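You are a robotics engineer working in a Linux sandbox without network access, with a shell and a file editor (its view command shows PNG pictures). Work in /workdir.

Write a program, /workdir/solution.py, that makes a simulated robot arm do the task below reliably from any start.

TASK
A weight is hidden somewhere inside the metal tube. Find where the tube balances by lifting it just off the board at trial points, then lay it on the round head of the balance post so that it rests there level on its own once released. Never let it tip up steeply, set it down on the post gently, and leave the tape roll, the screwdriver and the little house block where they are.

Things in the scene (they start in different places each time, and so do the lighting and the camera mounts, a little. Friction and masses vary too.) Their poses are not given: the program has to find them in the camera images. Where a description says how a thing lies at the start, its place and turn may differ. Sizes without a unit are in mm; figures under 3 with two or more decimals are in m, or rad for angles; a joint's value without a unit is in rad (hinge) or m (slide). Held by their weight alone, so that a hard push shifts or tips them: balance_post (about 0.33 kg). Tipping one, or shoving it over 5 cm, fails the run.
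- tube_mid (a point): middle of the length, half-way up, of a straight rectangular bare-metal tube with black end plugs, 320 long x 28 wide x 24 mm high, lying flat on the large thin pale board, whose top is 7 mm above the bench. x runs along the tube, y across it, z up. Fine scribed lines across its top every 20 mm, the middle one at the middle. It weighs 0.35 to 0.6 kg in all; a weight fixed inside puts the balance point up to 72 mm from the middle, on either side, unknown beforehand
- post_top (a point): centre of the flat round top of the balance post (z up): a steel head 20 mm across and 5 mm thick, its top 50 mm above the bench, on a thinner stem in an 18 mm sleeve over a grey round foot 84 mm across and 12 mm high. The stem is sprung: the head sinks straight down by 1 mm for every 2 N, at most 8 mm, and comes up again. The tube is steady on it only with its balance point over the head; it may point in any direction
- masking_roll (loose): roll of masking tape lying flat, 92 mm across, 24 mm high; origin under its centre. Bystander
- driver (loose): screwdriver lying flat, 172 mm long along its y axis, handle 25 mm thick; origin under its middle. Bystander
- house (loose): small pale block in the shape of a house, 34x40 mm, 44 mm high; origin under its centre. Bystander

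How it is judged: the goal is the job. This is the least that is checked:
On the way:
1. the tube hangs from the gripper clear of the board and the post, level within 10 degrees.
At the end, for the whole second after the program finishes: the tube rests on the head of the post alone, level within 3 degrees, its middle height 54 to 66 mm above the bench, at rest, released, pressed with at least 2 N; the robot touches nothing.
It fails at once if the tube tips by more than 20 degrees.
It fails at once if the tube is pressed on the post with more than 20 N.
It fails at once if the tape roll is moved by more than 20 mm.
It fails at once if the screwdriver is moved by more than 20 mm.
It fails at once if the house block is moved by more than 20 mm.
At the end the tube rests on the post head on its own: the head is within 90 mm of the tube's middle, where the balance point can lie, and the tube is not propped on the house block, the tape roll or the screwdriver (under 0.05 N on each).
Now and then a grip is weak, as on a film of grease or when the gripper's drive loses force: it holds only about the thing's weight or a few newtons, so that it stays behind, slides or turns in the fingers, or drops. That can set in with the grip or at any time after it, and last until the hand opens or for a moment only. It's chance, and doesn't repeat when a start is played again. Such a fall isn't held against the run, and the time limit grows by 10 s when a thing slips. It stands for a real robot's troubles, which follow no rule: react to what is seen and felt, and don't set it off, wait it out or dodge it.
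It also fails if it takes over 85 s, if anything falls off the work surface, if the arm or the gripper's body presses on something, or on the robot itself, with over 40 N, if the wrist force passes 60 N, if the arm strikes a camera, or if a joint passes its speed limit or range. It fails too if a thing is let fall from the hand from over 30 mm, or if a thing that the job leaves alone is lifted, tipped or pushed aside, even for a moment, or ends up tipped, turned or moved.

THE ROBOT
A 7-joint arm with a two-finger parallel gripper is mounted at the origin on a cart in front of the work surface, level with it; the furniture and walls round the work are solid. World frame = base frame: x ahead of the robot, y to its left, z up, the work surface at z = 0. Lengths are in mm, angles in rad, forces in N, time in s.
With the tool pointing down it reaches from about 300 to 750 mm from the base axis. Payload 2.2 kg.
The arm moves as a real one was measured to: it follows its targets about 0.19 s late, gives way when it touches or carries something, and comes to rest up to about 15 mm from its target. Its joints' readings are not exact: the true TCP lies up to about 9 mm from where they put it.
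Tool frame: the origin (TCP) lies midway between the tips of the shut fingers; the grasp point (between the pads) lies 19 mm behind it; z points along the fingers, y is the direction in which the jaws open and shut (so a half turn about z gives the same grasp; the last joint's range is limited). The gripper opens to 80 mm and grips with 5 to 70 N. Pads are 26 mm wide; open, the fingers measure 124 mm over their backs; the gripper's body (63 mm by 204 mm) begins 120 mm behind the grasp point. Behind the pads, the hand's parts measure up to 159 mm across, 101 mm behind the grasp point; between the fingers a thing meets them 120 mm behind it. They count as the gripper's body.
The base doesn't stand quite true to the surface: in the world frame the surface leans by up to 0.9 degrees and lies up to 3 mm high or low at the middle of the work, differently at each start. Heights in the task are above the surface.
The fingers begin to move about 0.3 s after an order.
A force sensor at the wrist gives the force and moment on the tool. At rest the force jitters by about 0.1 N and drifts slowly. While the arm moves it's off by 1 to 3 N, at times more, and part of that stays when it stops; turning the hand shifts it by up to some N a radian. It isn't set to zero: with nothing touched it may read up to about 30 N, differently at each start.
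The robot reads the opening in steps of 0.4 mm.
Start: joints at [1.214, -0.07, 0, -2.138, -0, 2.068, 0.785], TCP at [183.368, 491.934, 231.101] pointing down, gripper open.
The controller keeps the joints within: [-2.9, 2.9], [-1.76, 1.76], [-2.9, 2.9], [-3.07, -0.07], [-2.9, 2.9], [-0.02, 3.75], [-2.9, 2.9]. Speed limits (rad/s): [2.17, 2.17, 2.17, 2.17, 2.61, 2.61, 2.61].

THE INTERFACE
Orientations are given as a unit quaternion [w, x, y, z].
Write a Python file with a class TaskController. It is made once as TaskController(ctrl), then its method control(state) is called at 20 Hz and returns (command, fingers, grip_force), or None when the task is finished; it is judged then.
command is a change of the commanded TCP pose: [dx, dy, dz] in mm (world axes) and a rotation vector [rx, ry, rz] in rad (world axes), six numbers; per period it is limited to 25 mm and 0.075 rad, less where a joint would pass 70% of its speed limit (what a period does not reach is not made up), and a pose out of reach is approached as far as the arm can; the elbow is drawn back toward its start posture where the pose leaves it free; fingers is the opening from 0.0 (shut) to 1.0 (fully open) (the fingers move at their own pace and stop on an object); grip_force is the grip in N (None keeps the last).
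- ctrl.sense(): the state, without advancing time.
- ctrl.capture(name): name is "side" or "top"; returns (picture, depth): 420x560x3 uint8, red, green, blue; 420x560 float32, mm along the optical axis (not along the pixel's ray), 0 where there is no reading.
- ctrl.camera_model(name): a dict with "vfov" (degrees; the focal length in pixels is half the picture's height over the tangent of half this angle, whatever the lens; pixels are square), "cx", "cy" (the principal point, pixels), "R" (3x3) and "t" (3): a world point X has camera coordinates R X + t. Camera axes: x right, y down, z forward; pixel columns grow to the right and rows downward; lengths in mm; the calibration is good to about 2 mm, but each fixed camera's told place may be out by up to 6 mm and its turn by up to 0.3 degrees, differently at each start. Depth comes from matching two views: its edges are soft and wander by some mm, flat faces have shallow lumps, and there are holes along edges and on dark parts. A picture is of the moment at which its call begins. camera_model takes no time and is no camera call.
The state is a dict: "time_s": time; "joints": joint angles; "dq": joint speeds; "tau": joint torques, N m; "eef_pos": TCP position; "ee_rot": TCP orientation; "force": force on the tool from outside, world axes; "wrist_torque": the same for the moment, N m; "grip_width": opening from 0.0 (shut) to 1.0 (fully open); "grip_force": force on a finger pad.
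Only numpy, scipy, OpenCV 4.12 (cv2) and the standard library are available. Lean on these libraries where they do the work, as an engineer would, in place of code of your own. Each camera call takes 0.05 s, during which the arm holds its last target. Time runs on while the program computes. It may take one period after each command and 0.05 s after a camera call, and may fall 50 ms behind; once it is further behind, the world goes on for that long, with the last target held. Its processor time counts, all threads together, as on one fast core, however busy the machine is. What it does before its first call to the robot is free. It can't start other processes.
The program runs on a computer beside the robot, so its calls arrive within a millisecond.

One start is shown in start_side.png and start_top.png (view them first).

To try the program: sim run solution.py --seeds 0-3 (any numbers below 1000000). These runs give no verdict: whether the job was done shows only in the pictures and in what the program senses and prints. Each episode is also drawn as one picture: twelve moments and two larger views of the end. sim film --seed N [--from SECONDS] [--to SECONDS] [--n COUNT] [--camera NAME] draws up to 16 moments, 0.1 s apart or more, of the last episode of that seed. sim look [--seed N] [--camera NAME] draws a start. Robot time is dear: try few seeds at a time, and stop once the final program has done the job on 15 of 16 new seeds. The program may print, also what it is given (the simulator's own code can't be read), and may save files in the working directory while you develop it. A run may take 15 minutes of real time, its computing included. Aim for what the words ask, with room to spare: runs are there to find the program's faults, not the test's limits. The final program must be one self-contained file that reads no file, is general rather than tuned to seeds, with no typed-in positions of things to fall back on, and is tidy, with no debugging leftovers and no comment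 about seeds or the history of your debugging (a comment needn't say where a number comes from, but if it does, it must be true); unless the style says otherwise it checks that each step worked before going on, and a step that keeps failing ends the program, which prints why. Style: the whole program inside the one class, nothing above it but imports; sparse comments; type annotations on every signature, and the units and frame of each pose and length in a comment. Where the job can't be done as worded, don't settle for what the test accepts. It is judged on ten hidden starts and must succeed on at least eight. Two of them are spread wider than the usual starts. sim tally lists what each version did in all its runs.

View /workdir/start_side.png

View /workdir/start_top.png

```bash
cd /workdir; ls -la; sim --help; sim run --help; sim look --help; sim film --help; nproc; python3 -c "import matplotlib; print('mpl')"
```

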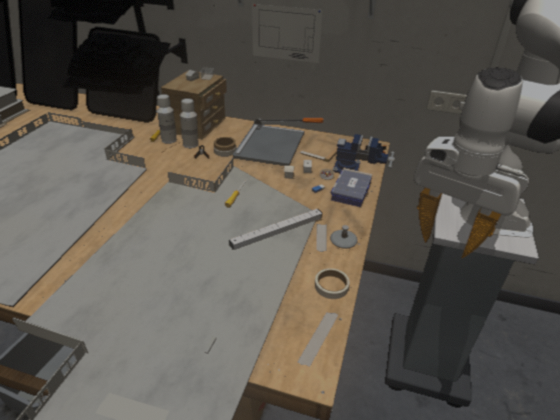

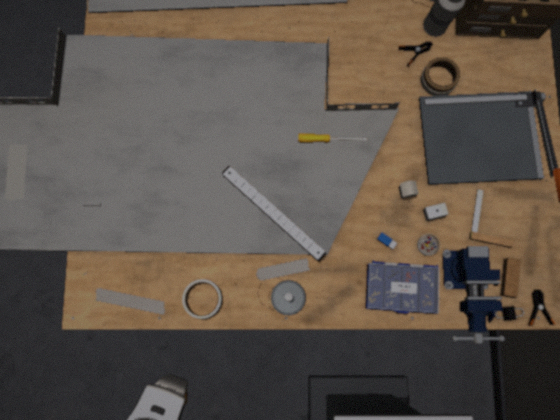

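```text
total 656
drwxr-xr-x  3 agent agent   4096 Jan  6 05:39 .
drwxr-xr-x 23 root  root    4096 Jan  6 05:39 ..
drwxr-xr-x  2 agent agent   4096 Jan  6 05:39 pics
-rw-r--r--  1 agent agent 283976 Jan  1  1970 start_side.png
-rw-r--r--  1 agent agent 371911 Jan  1  1970 start_top.png
usage: sim [-h] {run,look,film,tally} ...

positional arguments:
  {run,look,film,tally}

options:
  -h, --help            show this help message and exit
usage: sim run [-h] [--seeds SEEDS] [--film] program

positional arguments:
  program

options:
  -h, --help     show this help message and exit
  --seeds SEEDS
  --film
usage: sim look [-h] [--seed SEED] [--camera CAMERA]

options:
  -h, --help       show this help message and exit
  --seed SEED
  --camera CAMERA
usage: sim film [-h] [--seed SEED] [--from START] [--to STOP] [--n N]
                [--camera CAMERA]

options:
  -h, --help       show this help message and exit
  --seed SEED
  --from START
  --to STOP
  --n N
  --camera CAMERA
4
Traceback (most recent call last):
  File "<string>", line 1, in <module>
    import matplotlib; print('mpl')
    ^^^^^^^^^^^^^^^^^
ModuleNotFoundError: No module named 'matplotlib'
```

```bash
cd /workdir; mkdir -p data; cat > cap.py <<'E'
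import numpy as np, pickle, os, time
class TaskController:
    def __init__(self, ctrl):
        self.c=ctrl
    def control(self, s):
        d={'s':s}
        for n in ('top','side'):
            d[n]=[self.c.capture(n) for _ in range(3)]
            d[n+'m']=self.c.camera_model(n)
        k=len(os.listdir('data'))
        pickle.dump(d,open('data/c%d_%d.pkl'%(k,int(time.time()*1000)%100000),'wb'))
        print(k,s,d['topm'],d['sidem'])
        return None
E
sim run cap.py --seeds 0-1; ls data pics; for s in 2 3 4 5 6 7; do sim look --seed $s --camera top; done
```

```text
seed 0: ran (1.6 s)
  peaks (forces smoothed over 0.04 s; joint_speed as a share of its limit): {'wrist_N': 0.05, 'joint_speed': 0.0}
  printed:
    1 {'time_s': 0.0, 'joints': array([ 1.21398923e+00, -6.90968261e-02,  2.07588598e-05, -2.13973053e+00,
           -1.81959864e-07,  2.06763375e+00,  7.85020546e-01]), 'dq': array([-0.00138139, -0.00079452, -0.000868  , -0.00051236,  0.00062501,
            0.00236584,  0.00043994]), 'tau': array([ -0.09396708, -28.29906826,  -0.15901868,  22.93303453,
             0.56279143,   2.46972103,   0.08328591]), 'eef_pos': array([183.05374096, 491.10464417, 229.74170127]), 'ee_rot': array([ 0.00085627,  0.82136501,  0.57040098, -0.00123156]), 'force': array([  7.4036428 ,  14.42560877, -24.1753846 ]), 'wrist_torque': array([ 0.35402559, -0.45937333, -0.16722412]), 'grip_force': 0.0, 'grip_width': 0.9984968944099379} {'vfov': 41.016148995110996, 'cx': 281.80161479063196, 'cy': 206.78944036340442, 'R': array([[ 0.00259413, -0.99997859, -0.00600827],
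           [-0.98431351, -0.00149348, -0.17642188],
           [ 0.17640912,  0.00637169, -0.98429631]]), 't': array([ 305.15516137,  623.84039969, 1266.29522417])} {'vfov': 51.869826054540084, 'cx': 279.1009475522274, 'cy': 209.39322858715013, 'R': array([[-0.96536125, -0.26060162, -0.01282373],
           [-0.14721287,  0.58459019, -0.79786131],
           [ 0.21542058, -0.76833658, -0.60270463]]), 't': array([ 654.1783991 ,  -23.54963838, 1452.14559036])}
seed 1: ran (1.6 s)
  peaks (forces smoothed over 0.04 s; joint_speed as a share of its limit): {'wrist_N': 0.03, 'joint_speed': 0.0}
  printed:
    0 {'time_s': 0.0, 'joints': array([ 1.21400221e+00, -6.90492022e-02,  2.37425938e-06, -2.13971724e+00,
            3.58797315e-06,  2.06767512e+00,  7.84994796e-01]), 'dq': array([-1.25206706e-03,  1.97456116e-05,  1.72879487e-03,  1.05236346e-03,
            6.96500512e-04,  8.99415912e-04,  8.33107298e-04]), 'tau': array([ -0.33644143, -27.95523988,  -0.41028613,  23.02950315,
             0.56738401,   2.50103464,   0.0834031 ]), 'eef_pos': array([183.06019903, 491.11680406, 229.72650436]), 'ee_rot': array([ 0.00085236,  0.82135971,  0.57040861, -0.00122999]), 'force': array([  2.20230867, -13.61274586,  -6.23018309]), 'wrist_torque': array([-0.1537399 ,  0.04268764, -0.1607151 ]), 'grip_force': 0.0, 'grip_width': 0.9984968944099379} {'vfov': 41.016148995110996, 'cx': 281.80161479063196, 'cy': 206.78944036340442, 'R': array([[-0.01904329, -0.9998068 ,  0.00487003],
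           [-0.98994583,  0.0181722 , -0.14027483],
           [ 0.14015923, -0.00749236, -0.99010063]]), 't': array([ 300.85565559,  586.42655278, 1285.42683559])} {'vfov': 51.869826054540084, 'cx': 279.1009475522274, 'cy': 209.39322858715013, 'R': array([[-0.96990346, -0.24340529,  0.00641504],
           [-0.15361961,  0.59126627, -0.79171031],
           [ 0.18891348, -0.76886804, -0.61086303]]), 't': array([ 647.08382213,  -27.39845455, 1481.63067208])}
2 run
data:
c0_69542.pkl
c1_69550.pkl

pics:
picture: /workdir/pics/look_1.png
picture: /workdir/pics/look_2.png
picture: /workdir/pics/look_3.png
picture: /workdir/pics/look_4.png
picture: /workdir/pics/look_5.png
picture: /workdir/pics/look_6.png
```

```bash
cd /workdir; cat > v.py <<'E'
import cv2,numpy as np,pickle,glob
ims=[cv2.imread('pics/look_%d.png'%i) for i in range(1,7)]
print(ims[0].shape)
cv2.imwrite('a.png',np.vstack([np.hstack(ims[:3]),np.hstack(ims[3:])]))
d=pickle.load(open(sorted(glob.glob('data/c*'))[1],'rb'))
rows=[]
for n in ('top','side'):
    im,dep=d[n][0]; m=d[n+'m']
    f=210/np.tan(np.radians(m['vfov'])/2)
    v,u=np.mgrid[:420,:560]
    P=(np.stack([(u-m['cx'])/f*dep,(v-m['cy'])/f*dep,dep],-1)-m['t'])@m['R']
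    print(-m['R'].T@m['t'])
    h=cv2.applyColorMap(np.clip((P[...,2]+10)*255/70,0,255).astype(np.uint8),cv2.COLORMAP_TURBO); h[dep==0]=0
    sl=np.s_[130:340,150:450]
    rows.append(np.hstack([cv2.resize(x[sl],None,fx=3,fy=3,interpolation=cv2.INTER_NEAREST) for x in (im[...,::-1],h)]))
cv2.imwrite('b.png',np.vstack(rows))
E
python3 v.py
```

View /workdir/a.png

View /workdir/b.png

```text
(420, 560, 3)
[ 389.87689037  298.01188334 1358.3022636 ]
[ 315.22962428 1299.98341598  864.81453566]
```

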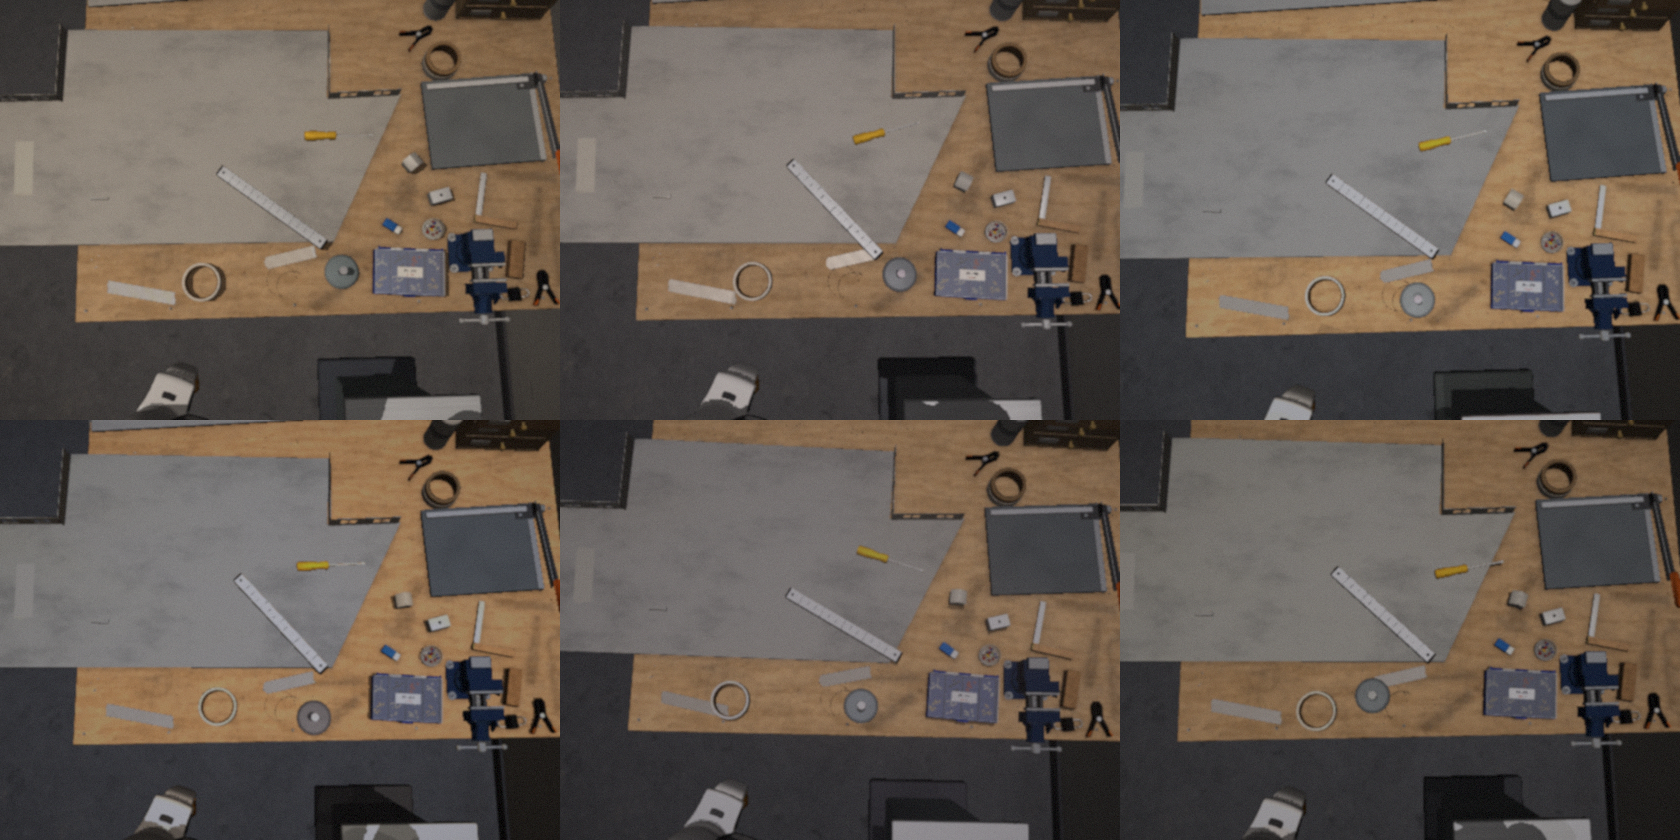

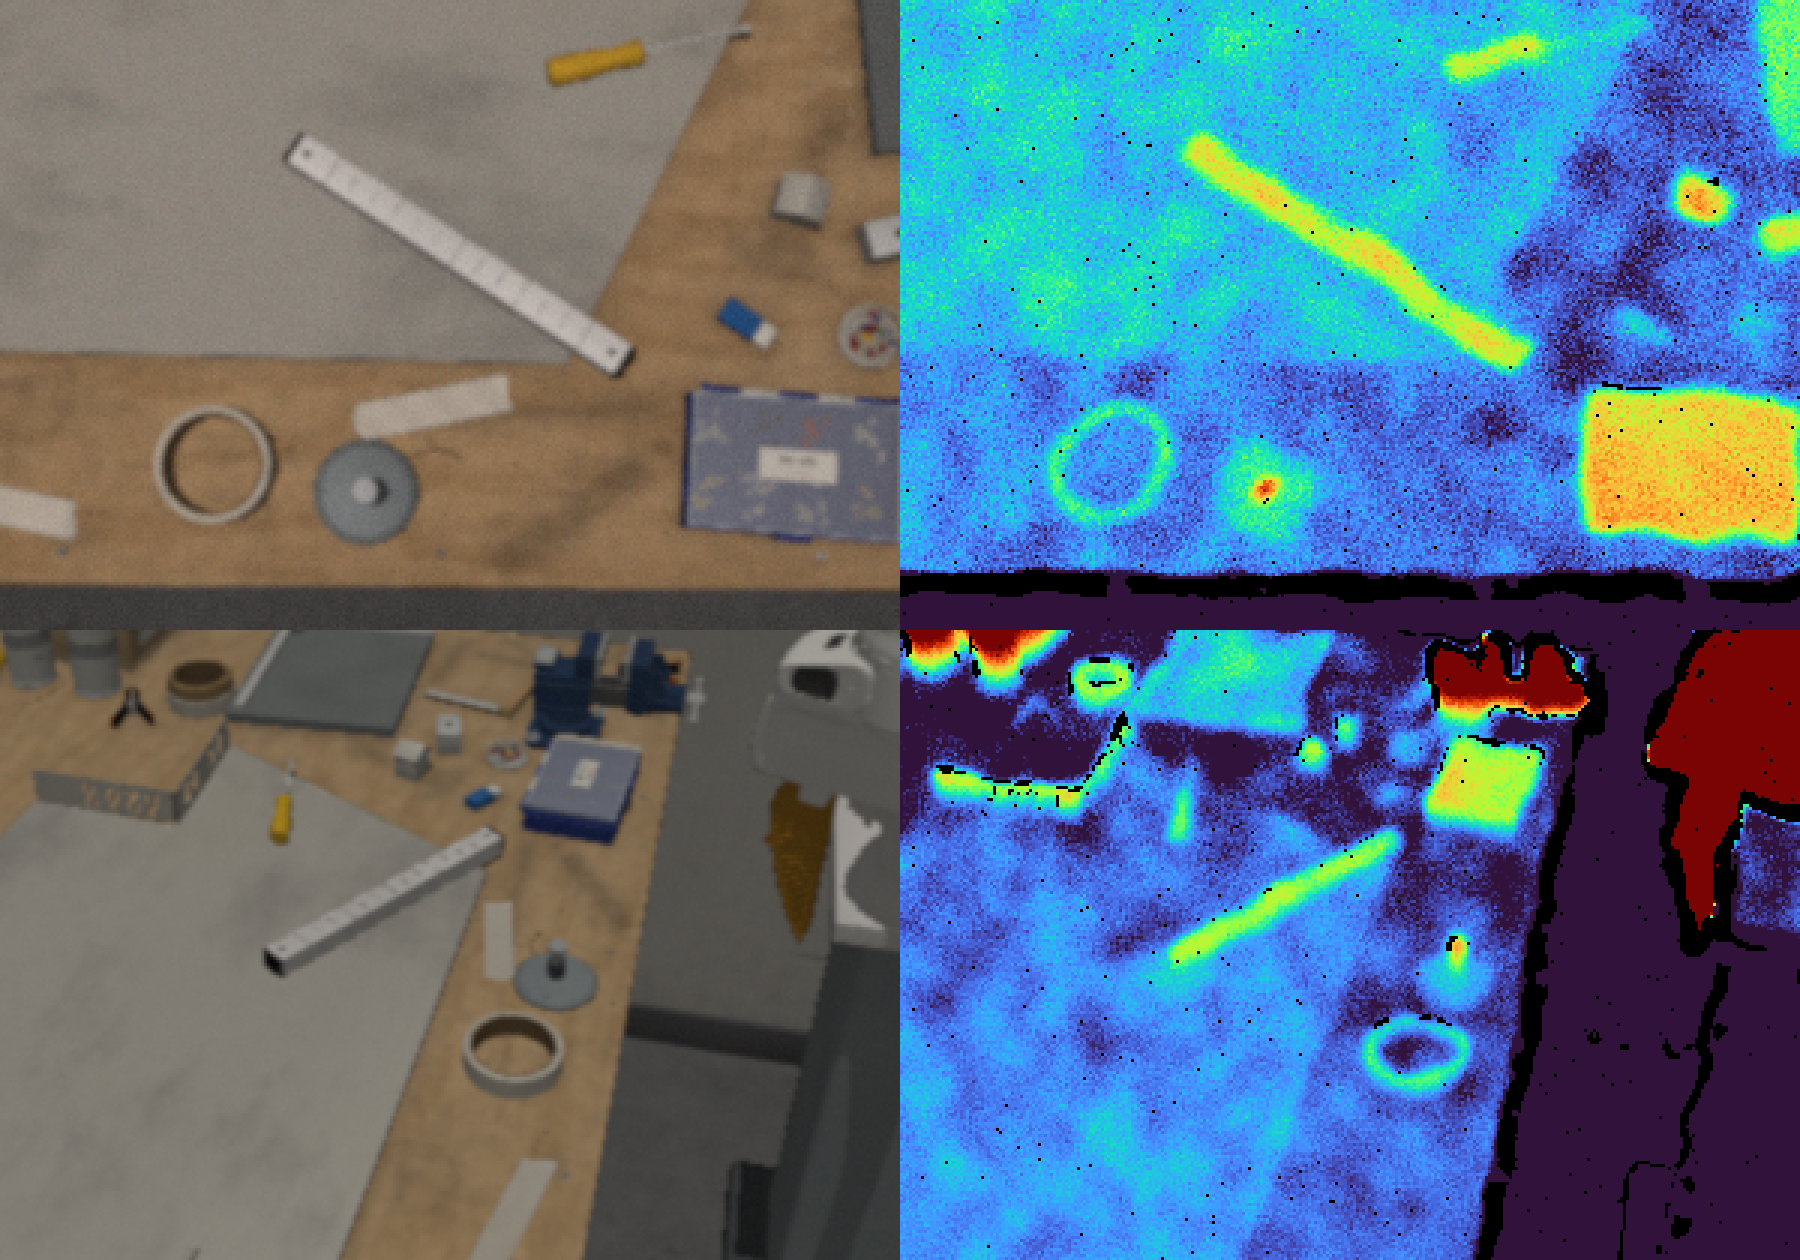

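```bash
cd /workdir; cat > per.py <<'E'
import cv2,numpy as np,pickle,glob,time
from scipy import ndimage as ni, optimize as op
from scipy.spatial.transform import Rotation as Rot
def view(frames,m):
    im=np.mean([f[0] for f in frames],0).astype(np.float32)
    D=np.array([f[1] for f in frames]); n=(D>0).sum(0); dep=D.sum(0)/np.maximum(n,1)
    f=210/np.tan(np.radians(m['vfov'])/2)
    v,u=np.mgrid[:420,:560]
    P=(np.stack([(u-m['cx'])/f*dep,(v-m['cy'])/f*dep,dep],-1)-m['t'])@m['R']
    return dict(im=im,P=P,ok=n>0,f=f,**m)
def plane(V):
    P=V['P'];im=V['im']
    k=V['ok']&(P[...,0]>300)&(P[...,0]<850)&(P[...,1]>-250)&(P[...,1]<550)&(abs(P[...,2])<30)
    p=P[k][::5];c=im[k][::5]
    w=(c[:,0]-c[:,2])/(c.sum(1)+1)
    th=cv2.threshold(np.clip(w*500+64,0,255).astype(np.uint8),0,255,cv2.THRESH_OTSU)[0]
    b=(w*500+64)<th
    A=np.c_[p[:,:2],np.ones(len(p))]
    r=op.least_squares(lambda x:A@x+7*b-p[:,2],np.zeros(3),loss='cauchy',f_scale=2)
    res=r.fun
    return r.x,np.median(res[b]),np.median(res[~b])
def proj(V,X):
    c=X@V['R'].T+V['t']
    return c[...,:2]/c[...,2:]*V['f']+[V['cx'],V['cy']]
def ortho(V,pl,c,yaw,h,L,W,res=1):
    b,a=np.mgrid[-W:W+res:res,-L:L+res:res]
    x=c[0]+a*np.cos(yaw)-b*np.sin(yaw);y=c[1]+a*np.sin(yaw)+b*np.cos(yaw)
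    uv=proj(V,np.stack([x,y,pl[0]*x+pl[1]*y+pl[2]+h],-1)).astype(np.float32)
    return cv2.remap(V['im'],uv[...,0],uv[...,1],cv2.INTER_CUBIC)
def coarse(V,pl):
    P=V['P'];H=P[...,2]-(P[...,:2]@pl[:2]+pl[2])
    lab,n=ni.label(V['ok']&(H>19)&(H<45))
    best=None
    for i in range(1,n+1):
        q=P[lab==i][:,:2].astype(np.float32)
        if len(q)<300: continue
        c,(a,b),an=cv2.minAreaRect(q)
        if a<b:a,b,an=b,a,an+90
        s=abs(a-320)+abs(b-32)
        if best is None or s<best[0]:best=(s,np.array(c),np.radians(an)%np.pi)
    Hs=cv2.GaussianBlur(np.where(V['ok'],H,0),(0,0),1)
    k=(P[...,0]>280)&(P[...,0]<500)&(P[...,1]>-60)&(P[...,1]<300)&V['ok']
    i=np.argmax(np.where(k,Hs,0))
    return best,P.reshape(-1,3)[i]
if __name__=='__main__':
  rows=[]
  for fn in sorted(glob.glob('data/c*')):
    d=pickle.load(open(fn,'rb'))
    for n in ('top','side'):
        V=view(d[n],d[n+'m']);pl=plane(V);print(pl);pl=pl[0]
        if n=='top':b,p=coarse(V,pl);print(b,p)
        o=ortho(V,pl,b[1],b[2],31,180,40,.5);o2=ortho(V,pl,p,0,50,60,40,.5);o3=ortho(V,pl,p,0,12,60,40,.5)
        rows.append(np.hstack([o,o2,o3]))
  cv2.imwrite('b.png',np.clip(np.vstack(rows)[...,::-1]*1.3,0,255))
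E
python3 per.py
```

View /workdir/b.png

```text
(array([-1.38809556e-02, -7.13027444e-04,  8.58339860e+00]), np.float64(-0.8315334607158071), np.float64(0.04181535399218772))
(11.850860595703125, array([634.11560059, 277.88452148]), np.float64(0.7951213645373276)) [437.14743986 211.64283671  50.81526318]
(array([-1.33144210e-02, -5.27298883e-03,  9.45845965e+00]), np.float64(-0.6352380537928206), np.float64(-0.006640031401254465))
(array([-2.43996399e-04,  7.14373971e-03, -1.06221947e+00]), np.float64(-1.0045390185163), np.float64(0.24368136108501615))
(5.5460052490234375, array([614.17657471, 258.55432129]), np.float64(0.9948003228024794)) [418.75017379  71.80364587  42.06195776]
(array([-0.00517812,  0.00647822, -4.13830919]), np.float64(-0.6860750534450779), np.float64(-0.06580965056421118))
[ WARN:0@0.514] global loadsave.cpp:1063 imwrite_ Unsupported depth image for selected encoder is fallbacked to CV_8U.
```

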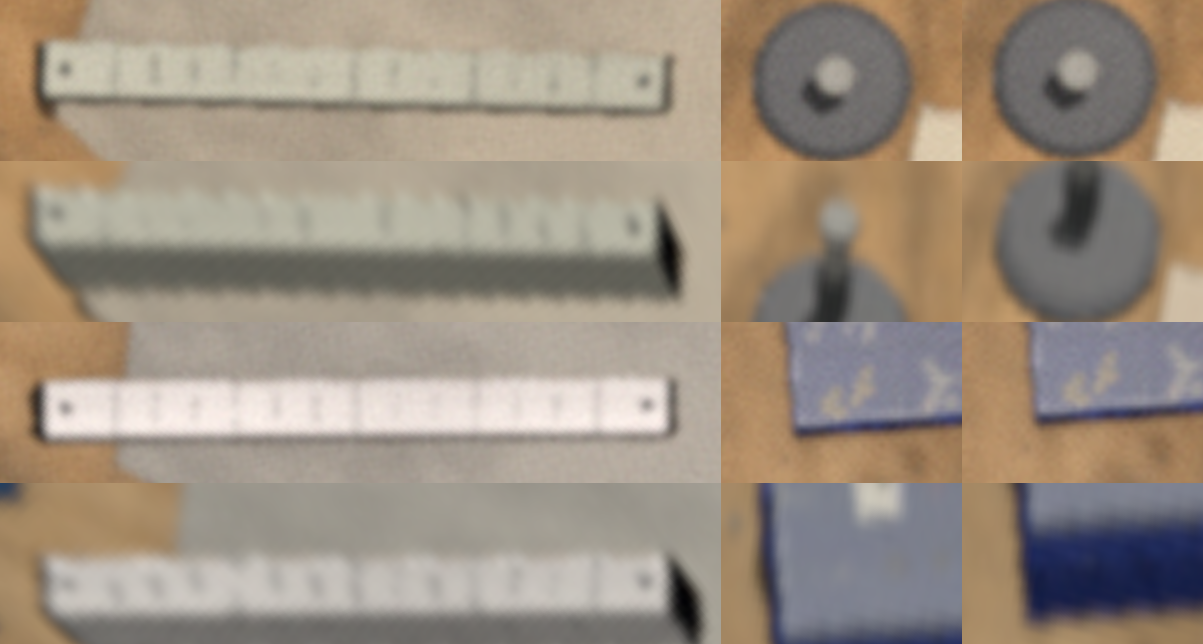

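```bash
cd /workdir; sed '/^if __name__/,$d' per.py > exp.py; cat >> exp.py <<'E'
import os
class TaskController:
    def __init__(s, ctrl):
        s.c=ctrl; s.g=s.run(); s.log=[]; s.fing=1.; s.gf=40.; s.tag=''; s.caps={}
    def control(s, st):
        s.s=st; s.p=np.array(st['eef_pos']); s.R=Rot.from_quat(st['ee_rot'],scalar_first=True)
        if not s.log: s.cp=s.p.copy(); s.cR=s.R; s.tp=s.p.copy(); s.tR=s.R
        s.log.append(dict(st,cp=s.cp.copy(),tag=s.tag,cR=s.cR.as_quat()))
        try: next(s.g)
        except StopIteration:
            pickle.dump((s.log,s.caps),open('data/e%d.pkl'%(time.time()*1000%1e8),'wb')); return None
        d=s.tp-s.cp; r=(s.tR*s.cR.inv()).as_rotvec(); s.cp=s.tp.copy(); s.cR=s.tR
        return np.r_[d,r],s.fing,s.gf
    def move(s,p,R=None,T=1.):
        p0=s.tp.copy();R0=s.tR; r=np.zeros(3) if R is None else (R*R0.inv()).as_rotvec()
        n=int(T*20)
        for i in range(1,n+1):
            u=i/n;u=u*u*(3-2*u); s.tp=p0+(p-p0)*u; s.tR=Rot.from_rotvec(r*u)*R0; yield
    def wait(s,T,tag=None):
        if tag:s.tag=tag
        for i in range(int(T*20)): yield
    def cap(s,k):
        d={}
        for n in ('top','side'):
            d[n]=[s.c.capture(n) for _ in range(3)]; d[n+'m']=s.c.camera_model(n)
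        s.caps[k]=d; return d
    def run(s):
        d=s.cap('start'); V=view(d['top'],d['topm']); pl=plane(V)[0]; (_,c,yaw),_=coarse(V,pl)
        z=pl@[*c,1]+7; ax=np.array([np.cos(yaw),np.sin(yaw),0]); print(c,yaw,z)
        R=Rot.from_euler('xz',[np.pi,yaw]); g=np.r_[c,z+50]
        s.tag='go'; yield from s.move(g+[0,0,40],R,2.5); yield from s.move(g,R,.8); yield from s.wait(1,'rest')
        for i in range(2):
            print('err',s.p-g,(s.R*R.inv()).as_rotvec())
            yield from s.move(s.tp+g-s.p,R*s.R.inv()*s.tR,.4); yield from s.wait(.8)
        print('err',s.p-g,(s.R*R.inv()).as_rotvec())
        s.tag='touch';f0=s.s['force'][2]
        while s.s['force'][2]-f0<8 and s.p[2]>z-15:
            s.tp=s.tp-[0,0,1. if s.p[2]>z+15 else .5]; yield
        yield from s.wait(.5); zt=s.p[2]; print('touch',zt,s.tp)
        s.tag='back'
        while s.p[2]<zt+2.5: s.tp=s.tp+[0,0,.4]; yield
        base=s.tp.copy()
        for off in (0,40,-40):
            s.tag='shift'; yield from s.move(base+ax*off,None,1.)
            yield from s.wait(1,'open'); s.fing=0.; yield from s.wait(1.5,'close')
            s.tag='lift'; yield from s.move(s.tp+[0,0,14],None,1.5); yield from s.wait(1.5,'hang')
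            s.cap('hang%d'%off)
            s.tag='lift2'; yield from s.move(s.tp+[0,0,8],None,1.); yield from s.wait(1,'hang2')
            s.tag='lower'; yield from s.move(s.tp-[0,0,22],None,1.5); yield from s.wait(1,'down')
            s.fing=.8; yield from s.wait(1.5,'rel')
E
sim run exp.py --seeds 0-1; ls data pics
```

```text
seed 0: ran (54.55 s, 0.1 s of it while the program computed)
  peaks (forces smoothed over 0.04 s; joint_speed as a share of its limit): {'wrist_N': 9.05, 'joint_speed': 0.21}
  printed:
    [614.17657471 258.55432129] 0.9948003228024794 7.634968427594531
    err [-6.72412347 -1.33394522 -1.90439351] [ 0.00073198  0.01627206 -0.0023912 ]
    err [-0.68600656 -0.36957014  0.81747468] [0.00074872 0.0006934  0.00643194]
    err [-0.47178576 -0.17683746  0.70090785] [-1.92876231e-04 -1.54518756e-05  7.18587205e-05]
    touch 12.73540566814806 [621.58670473 260.25783666  -3.27811275]
seed 1: ran (54.71 s, 0.11 s of it while the program computed)
  peaks (forces smoothed over 0.04 s; joint_speed as a share of its limit): {'wrist_N': 9.27, 'joint_speed': 0.26}
  printed:
    [634.11560059 277.88452148] 0.7951213645373276 6.583128834786187
    err [-6.91898435 -1.80018507 -1.92687315] [-0.000363    0.01621388  0.00266995]
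    err [-0.95228312 -0.42485204  1.18267723] [-4.69524022e-05  5.00766200e-04  1.79697741e-03]
    err [-0.71685727 -0.28407413  1.05146664] [-1.12130962e-04  5.88711886e-05  4.98185225e-05]
    touch 10.08906202013116 [641.98686805 280.1095586   -6.67267525]
seed 0 drawn, picture: /workdir/pics/film_4_0.png
seed 1 drawn, picture: /workdir/pics/film_4_1.png
2 run
data:
c0_69542.pkl
c1_69550.pkl
e14131566.pkl
e14133187.pkl

pics:
film_4_0.png
film_4_1.png
look_1.png
look_2.png
look_3.png
look_4.png
look_5.png
look_6.png
```

View /workdir/pics/film_4_0.png

```bash
cd /workdir; cat > pl.py <<'E'
import cv2,numpy as np,pickle,sys
from scipy.spatial.transform import Rotation as Rot
def plot(log,fn,t0=0,t1=1e9):
    log=[l for l in log if t0<=l['time_s']<=t1]
    g=lambda k:np.array([l[k] for l in log]); t=g('time_s'); R=Rot.from_quat(g('ee_rot'),scalar_first=True)
    F=g('force');M=g('wrist_torque'); Ft=R.inv().apply(F);Mt=R.inv().apply(M)*1000
    tilt=np.degrees(np.c_[R.as_matrix()[:,2,0],R.as_matrix()[:,2,1]])
    P=[('F tool',Ft-np.median(Ft,0)),('M tool Nmm',Mt-np.median(Mt,0)),('z, cz',np.minimum(np.c_[g('eef_pos')[:,2],g('cp')[:,2]],90)),('p-cp',np.clip(g('eef_pos')-g('cp'),-20,20)),('tilt',tilt),('w, gf',np.c_[g('grip_width')*80,g('grip_force')])]
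    W=1800;H=210;im=np.full((H*len(P),W,3),255,np.uint8);X=50+(t-t[0])/(t[-1]-t[0])*(W-60)
    for i,(n,y) in enumerate(P):
        lo,hi=y.min(),y.max()+1e-6;Y=lambda v:(i+1)*H-8-(v-lo)/(hi-lo)*(H-16)
        for v in np.linspace(lo,hi,7):
            cv2.line(im,(50,int(Y(v))),(W,int(Y(v))),(225,)*3);cv2.putText(im,'%.1f'%v,(0,int(Y(v))+4),0,.4,(0,0,0))
        for j in range(y.shape[1]):cv2.polylines(im,[np.c_[X,Y(y[:,j])].astype(np.int32)],0,[(0,0,255),(0,160,0),(255,0,0)][j],1,cv2.LINE_AA)
        cv2.putText(im,n,(60,i*H+35),0,.6,(0,0,0))
    k=0
    for i in range(1,len(t)):
        if log[i]['tag']!=log[i-1]['tag']:
            k+=1;cv2.line(im,(int(X[i]),0),(int(X[i]),H*len(P)),(200,)*3);cv2.putText(im,'%s %.0f'%(log[i]['tag'],t[i]),(int(X[i]),2*H+12*(k%4)+10),0,.4,(0,0,0))
    cv2.imwrite(fn,im)
if __name__=='__main__':
    plot(pickle.load(open(sys.argv[1],'rb'))[0],sys.argv[2],*map(float,sys.argv[3:]))
E
python3 pl.py data/e14131566.pkl a.png; python3 pl.py data/e14133187.pkl b.png
```

View /workdir/a.png

View /workdir/b.png

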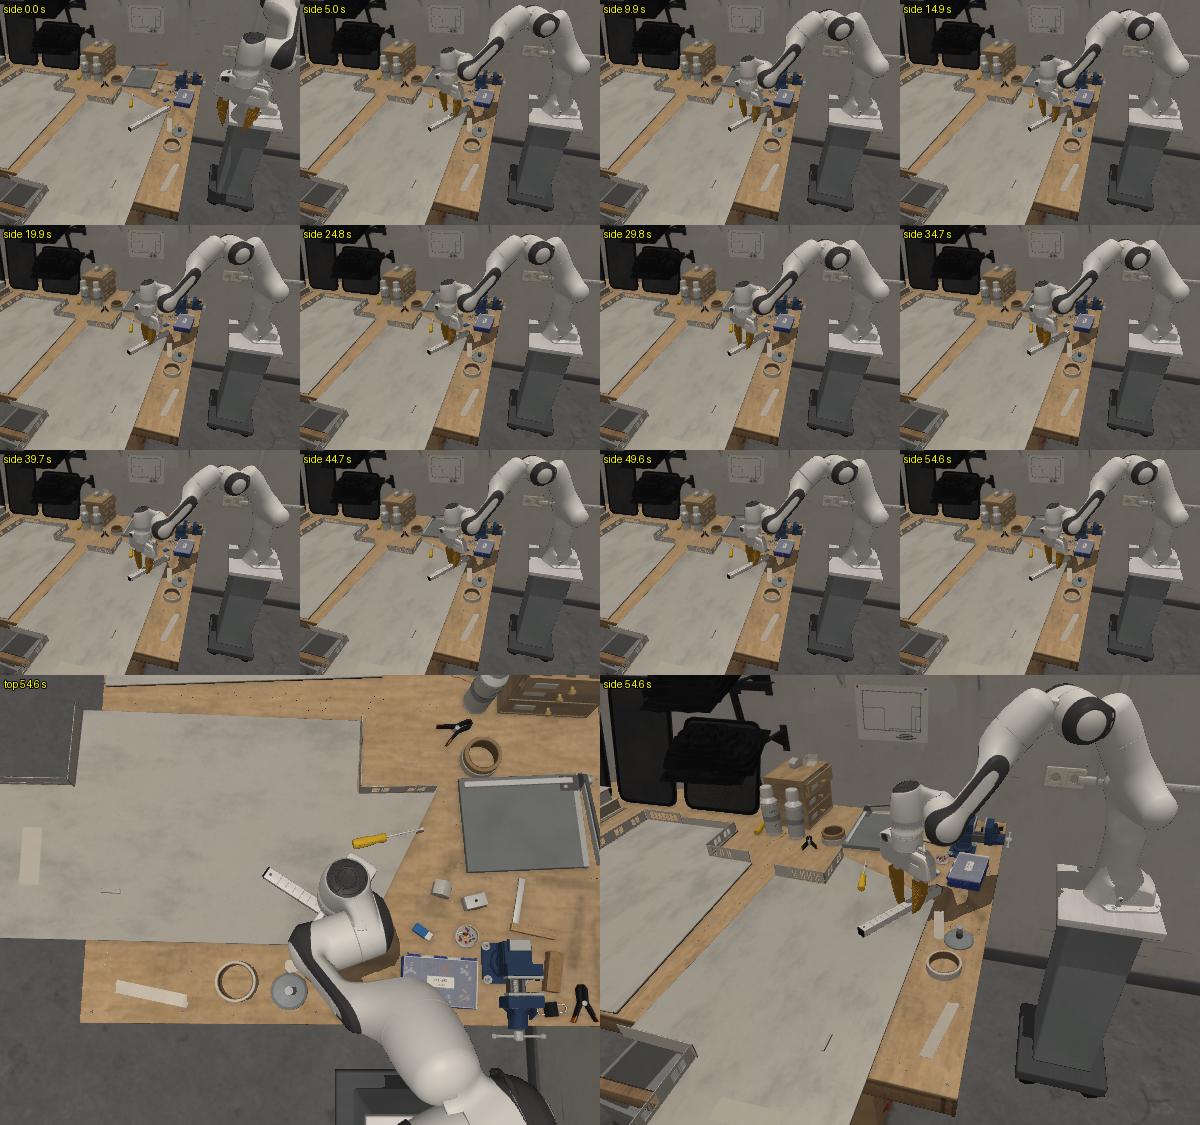

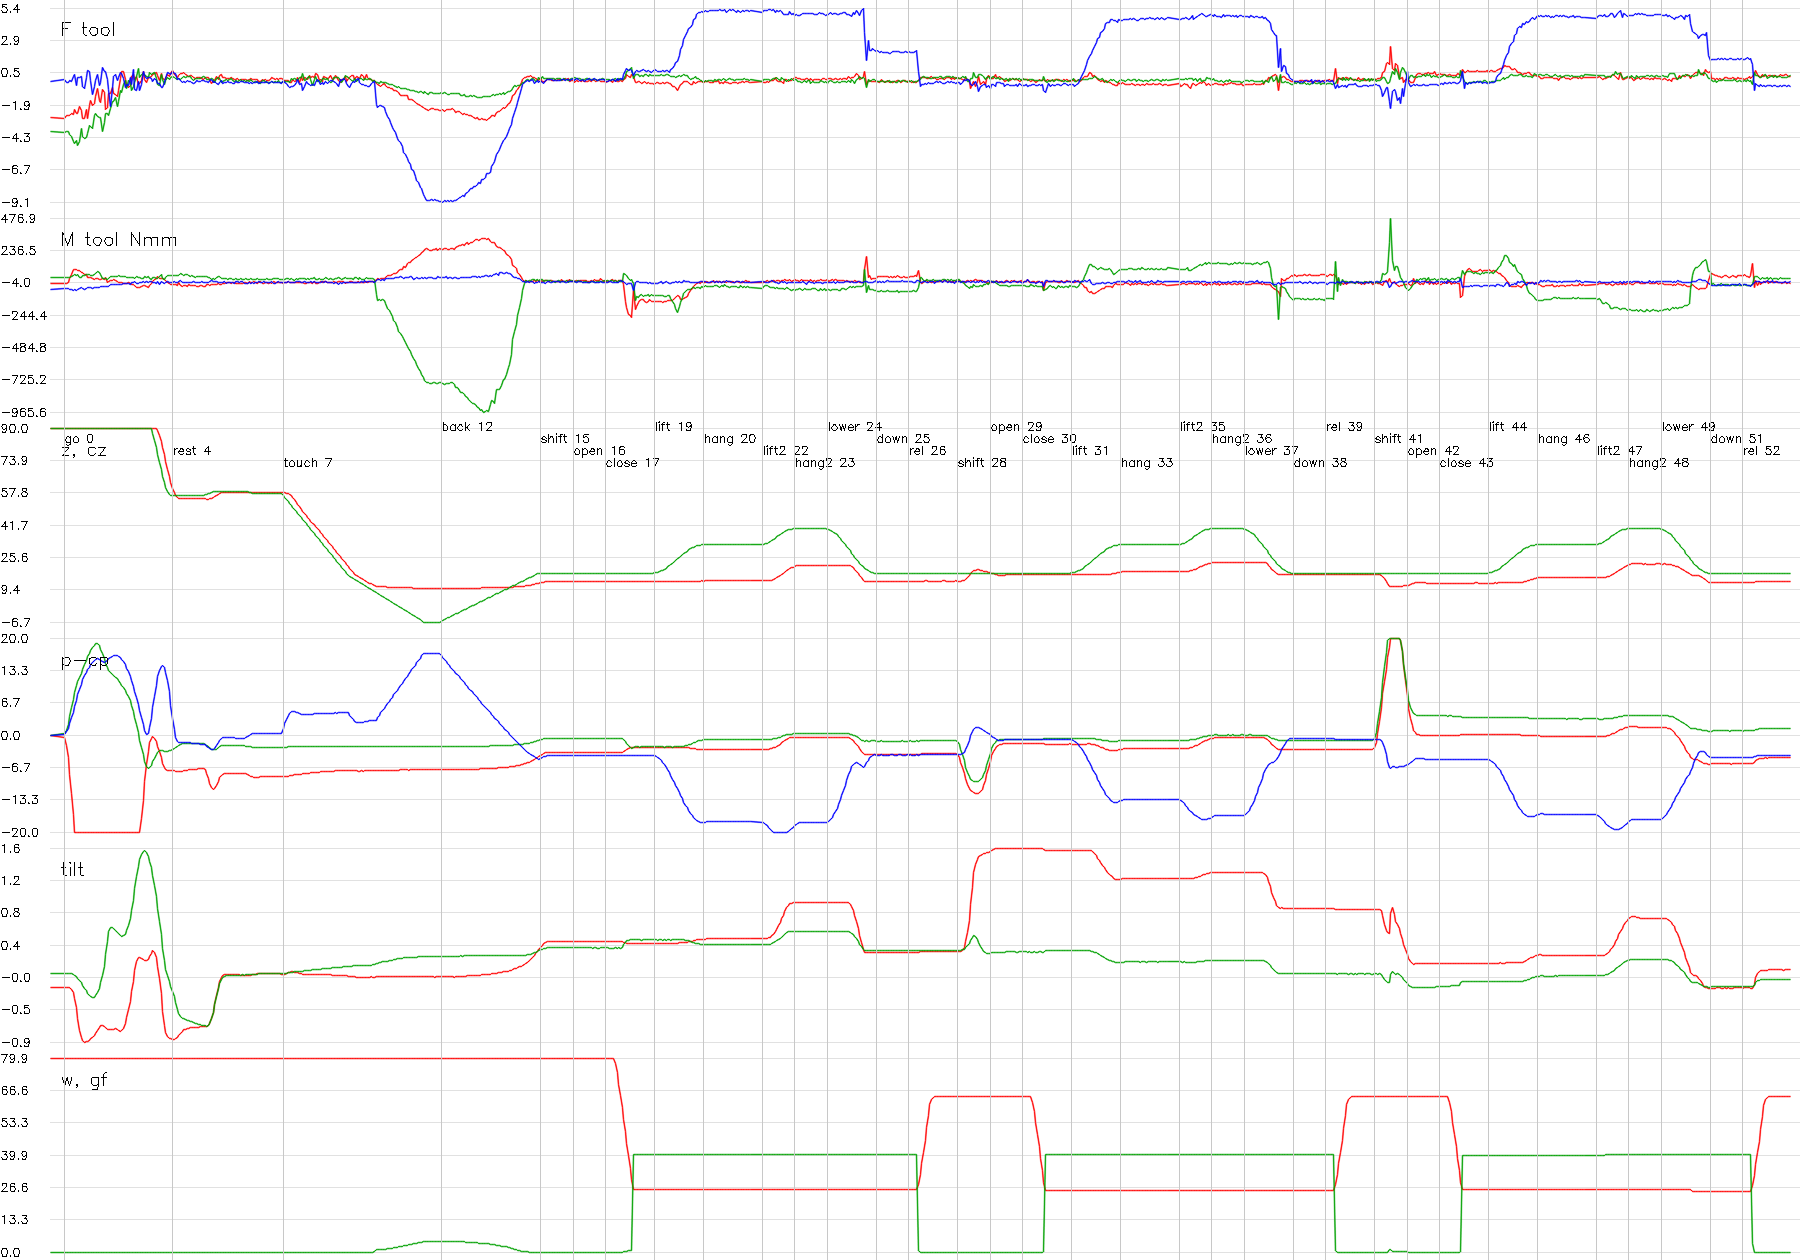

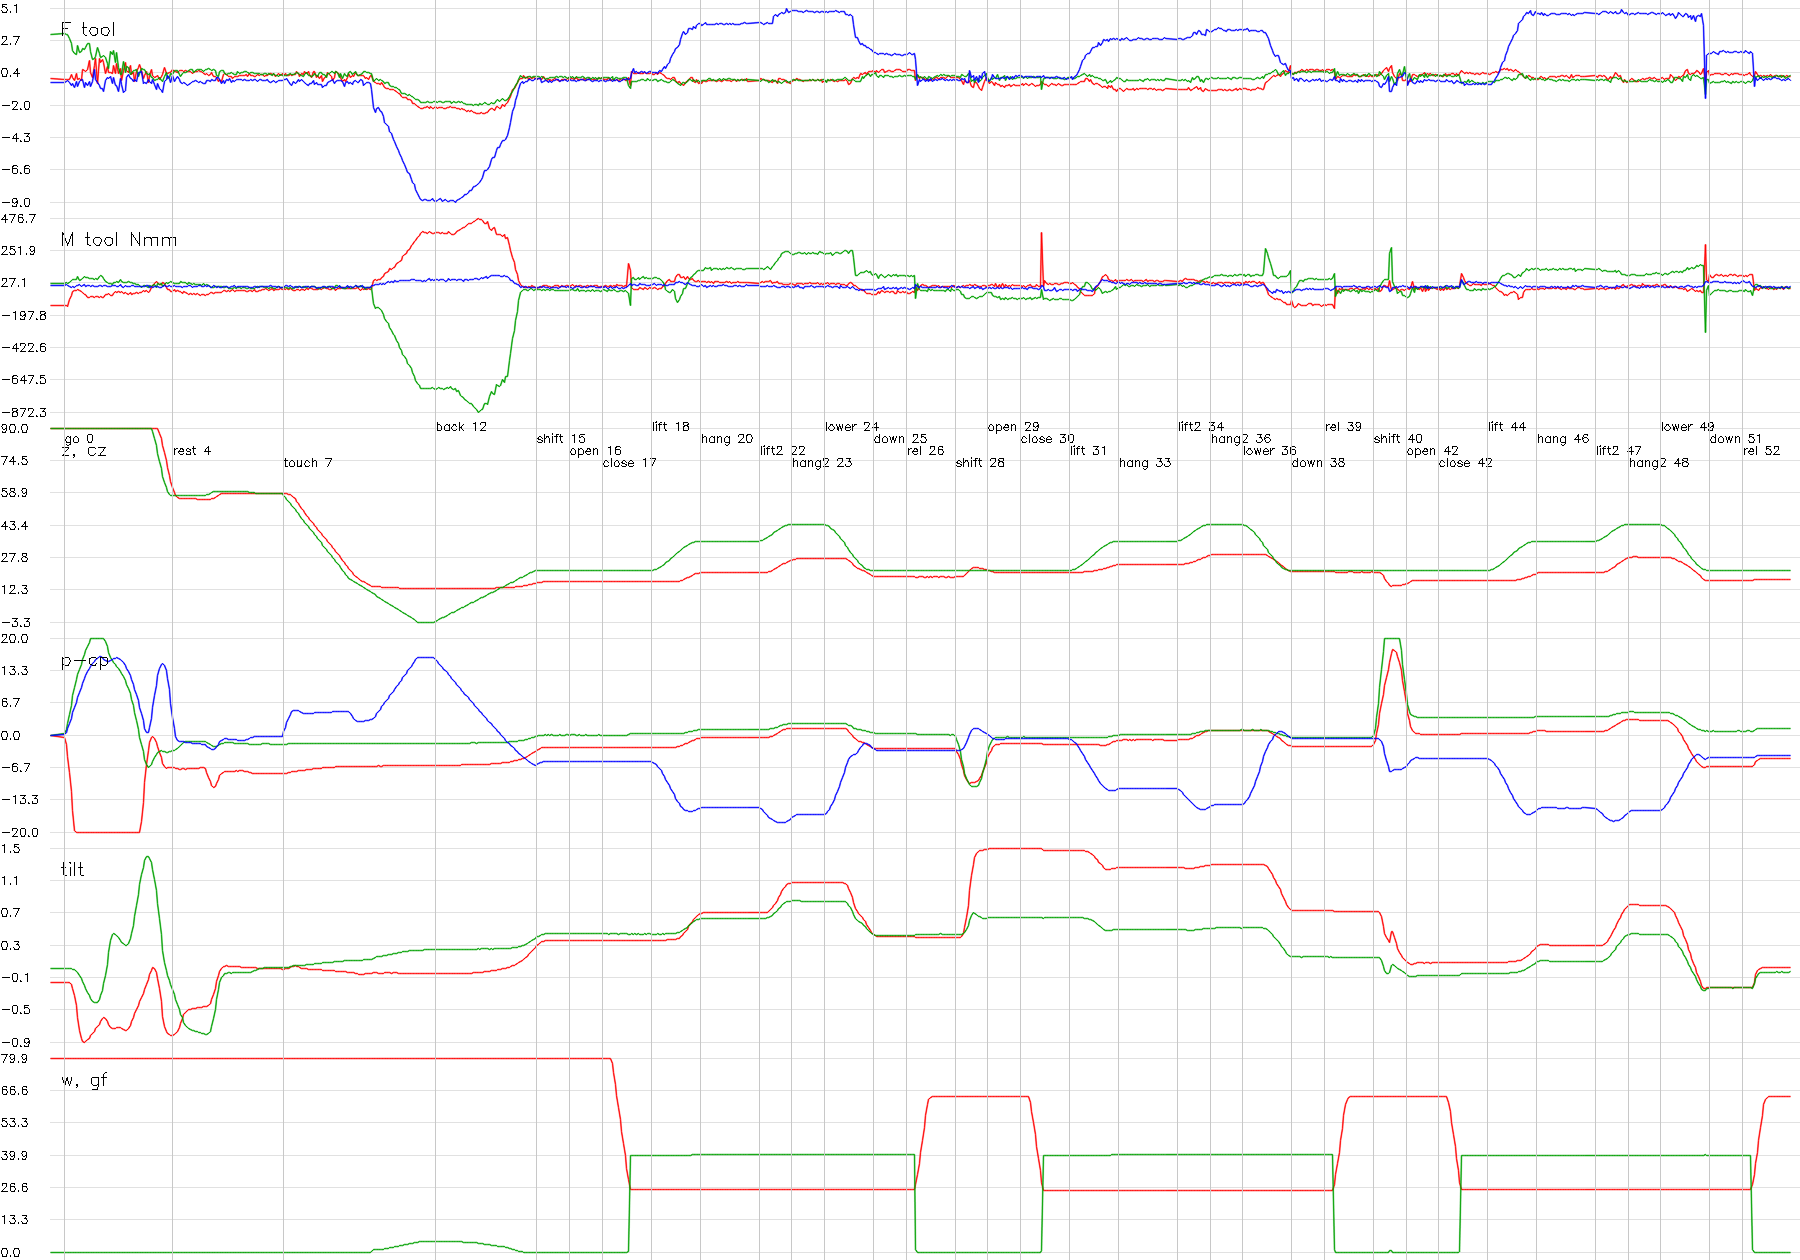

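```bash
cd /workdir; cat > an.py <<'E'
import numpy as np,pickle,sys,itertools
from scipy.spatial.transform import Rotation as Rot
np.set_printoptions(precision=2,suppress=True,linewidth=200)
for fn in sys.argv[1:]:
    log=pickle.load(open(fn,'rb'))[0];print(fn)
    for k,g in itertools.groupby(log,lambda l:l['tag']):
        g=list(g)[-12:]
        if k not in('rest','open','hang','hang2','rel','touch'):continue
        R=Rot.from_quat([l['ee_rot'] for l in g],scalar_first=True)
        F=np.array([l['force'] for l in g]);M=np.array([l['wrist_torque'] for l in g])*1000
        yaw=Rot.from_euler('z',-np.arctan2(*R[0].as_matrix()[[1,0],0]))
        F=yaw.apply(F);M=yaw.apply(M)
        print('%6s'%k,F.mean(0),M.mean(0),'sd',F.std(0),M.std(0),yaw.apply(R[-1].as_matrix()[:,2])[:2]*57.3,g[-1]['eef_pos'],round(g[-1]['grip_width']*80,1))
E
python3 an.py data/e*
```

```text
data/e14131566.pkl
  rest [ -9.15 -10.49  -6.19] [  -6.79  172.9  -210.38] sd [0.06 0.05 0.04] [3.75 3.7  3.64] [-0.01 -0.  ] [633.4  277.6   57.63] 79.9
 touch [-11.37  -9.64   2.5 ] [ 237.7   934.04 -248.66] sd [0.07 0.05 0.27] [ 8.99 19.92  3.66] [-0.04 -0.21] [634.79 277.73  10.09] 79.9
  open [ -9.23 -10.71  -6.42] [   9.71  190.47 -215.22] sd [0.04 0.03 0.05] [5.57 3.25 2.27] [ 0.4  -0.32] [638.43 279.43  13.44] 79.9
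  hang [ -9.29 -10.73 -11.53] [   2.01  229.6  -213.51] sd [0.04 0.04 0.07] [3.49 4.67 3.54] [ 0.44 -0.36] [639.03 279.2   13.81] 25.8
 hang2 [ -8.98 -10.59 -11.35] [  12.52  247.2  -211.81] sd [0.05 0.06 0.04] [3.67 5.65 3.03] [ 0.88 -0.53] [641.42 280.34  21.62] 25.8
   rel [ -9.06 -10.86  -6.18] [   5.19  179.57 -216.85] sd [0.07 0.05 0.05] [3.89 2.84 5.4 ] [ 0.28 -0.29] [638.12 278.95  13.76] 63.8
  open [ -9.03 -10.71  -6.2 ] [   7.67  221.47 -214.19] sd [0.06 0.06 0.06] [4.3  1.77 2.8 ] [ 1.57 -0.27] [668.29 307.77  16.85] 63.8
  hang [ -9.32 -10.65 -11.15] [ -13.69   98.57 -216.22] sd [0.03 0.04 0.05] [3.52 4.3  3.82] [ 1.19 -0.15] [667.2  307.57  18.45] 25.5
 hang2 [ -9.25 -10.56 -11.33] [ -11.55   57.43 -214.75] sd [0.05 0.07 0.04] [4.19 3.86 3.64] [ 1.26 -0.16] [669.4  308.67  23.13] 25.5
   rel [ -9.08 -10.63  -6.09] [  -6.46  196.47 -210.5 ] sd [0.06 0.07 0.07] [7.79 3.89 2.92] [0.79 0.01] [666.94 307.54  16.76] 63.8
  open [ -8.73 -10.91  -6.05] [  -9.01  173.63 -214.32] sd [0.07 0.08 0.03] [9.71 5.68 3.61] [0.13 0.17] [613.82 255.51  12.73] 63.8
  hang [ -9.02 -10.92 -11.13] [ -23.18  314.97 -217.22] sd [0.04 0.04 0.05] [3.26 3.   4.27] [0.22 0.03] [613.66 254.86  15.41] 25.8
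 hang2 [ -8.96 -10.95 -11.32] [  -9.8   406.04 -215.31] sd [0.05 0.04 0.06] [3.79 5.86 4.06] [ 0.68 -0.17] [615.47 255.54  22.23] 25.8
   rel [ -8.88 -10.86  -5.95] [  -6.4   169.33 -213.52] sd [0.05 0.06 0.04] [3.37 3.95 4.19] [0.05 0.08] [609.25 252.9   13.54] 63.8
data/e14133187.pkl
  rest [ 16.44   1.01 -24.22] [-192.02 -462.1  -159.81] sd [0.07 0.07 0.06] [3.59 3.98 4.42] [-0.01 -0.01] [613.7  258.38  58.34] 79.9
 touch [ 14.05   2.92 -15.73] [ 192.42  229.74 -206.22] sd [0.08 0.08 0.24] [16.83 18.36  4.25] [-0.07 -0.23] [615.37 258.57  12.74] 79.9
  open [ 16.26   1.08 -24.17] [-168.66 -441.16 -154.72] sd [0.04 0.05 0.05] [3.82 4.45 2.63] [ 0.34 -0.42] [619.09 260.25  16.02] 79.9
  hang [ 16.37   1.08 -28.19] [-141.58 -595.32 -159.61] sd [0.06 0.03 0.05] [2.74 3.37 3.66] [ 0.68 -0.62] [621.   261.41  20.6 ] 25.8
 hang2 [ 16.55   0.99 -28.98] [-147.33 -704.39 -154.49] sd [0.05 0.03 0.03] [3.11 4.83 2.39] [ 1.05 -0.83] [622.98 262.61  27.11] 25.8
   rel [ 16.39   0.91 -24.19] [-170.36 -444.08 -155.5 ] sd [0.06 0.05 0.04] [4.3  4.62 4.28] [ 0.38 -0.42] [618.87 260.28  18.35] 63.8
  open [ 16.28   0.97 -24.08] [-162.74 -388.11 -150.15] sd [0.06 0.09 0.09] [7.32 4.59 4.35] [ 1.48 -0.63] [641.61 293.37  20.74] 63.8
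  hang [ 15.97   1.16 -26.95] [-129.71 -478.65 -179.49] sd [0.04 0.06 0.04] [1.95 3.55 4.05] [ 1.24 -0.48] [642.34 293.85  24.55] 25.5
 hang2 [ 15.95   1.04 -27.57] [-141.99 -548.61 -168.79] sd [0.05 0.04 0.04] [3.94 4.57 4.62] [ 1.28 -0.5 ] [644.34 294.85  29.18] 25.5
   rel [ 16.66   0.98 -24.03] [-185.61 -437.2  -161.73] sd [0.06 0.08 0.06] [4.57 7.24 3.35] [ 0.7  -0.14] [641.03 293.29  20.77] 63.8
  open [ 16.48   1.11 -24.22] [-187.4  -463.2  -159.29] sd [0.07 0.09 0.07] [10.12  6.43  5.1 ] [0.07 0.09] [599.93 230.31  16.62] 63.8
  hang [ 16.47   1.35 -29.  ] [-185.25 -588.23 -160.91] sd [0.07 0.03 0.07] [5.56 5.77 4.25] [ 0.28 -0.09] [600.5  230.46  20.48] 25.8
 hang2 [ 16.54   1.26 -28.9 ] [-162.27 -555.07 -157.41] sd [0.04 0.04 0.04] [5.66 7.32 3.83] [ 0.77 -0.42] [602.8  231.37  27.87] 25.8
   rel [ 16.34   1.17 -24.35] [-184.2  -459.94 -157.92] sd [0.04 0.06 0.06] [5.07 3.99 3.04] [0.01 0.05] [594.94 228.08  17.34] 63.8
```

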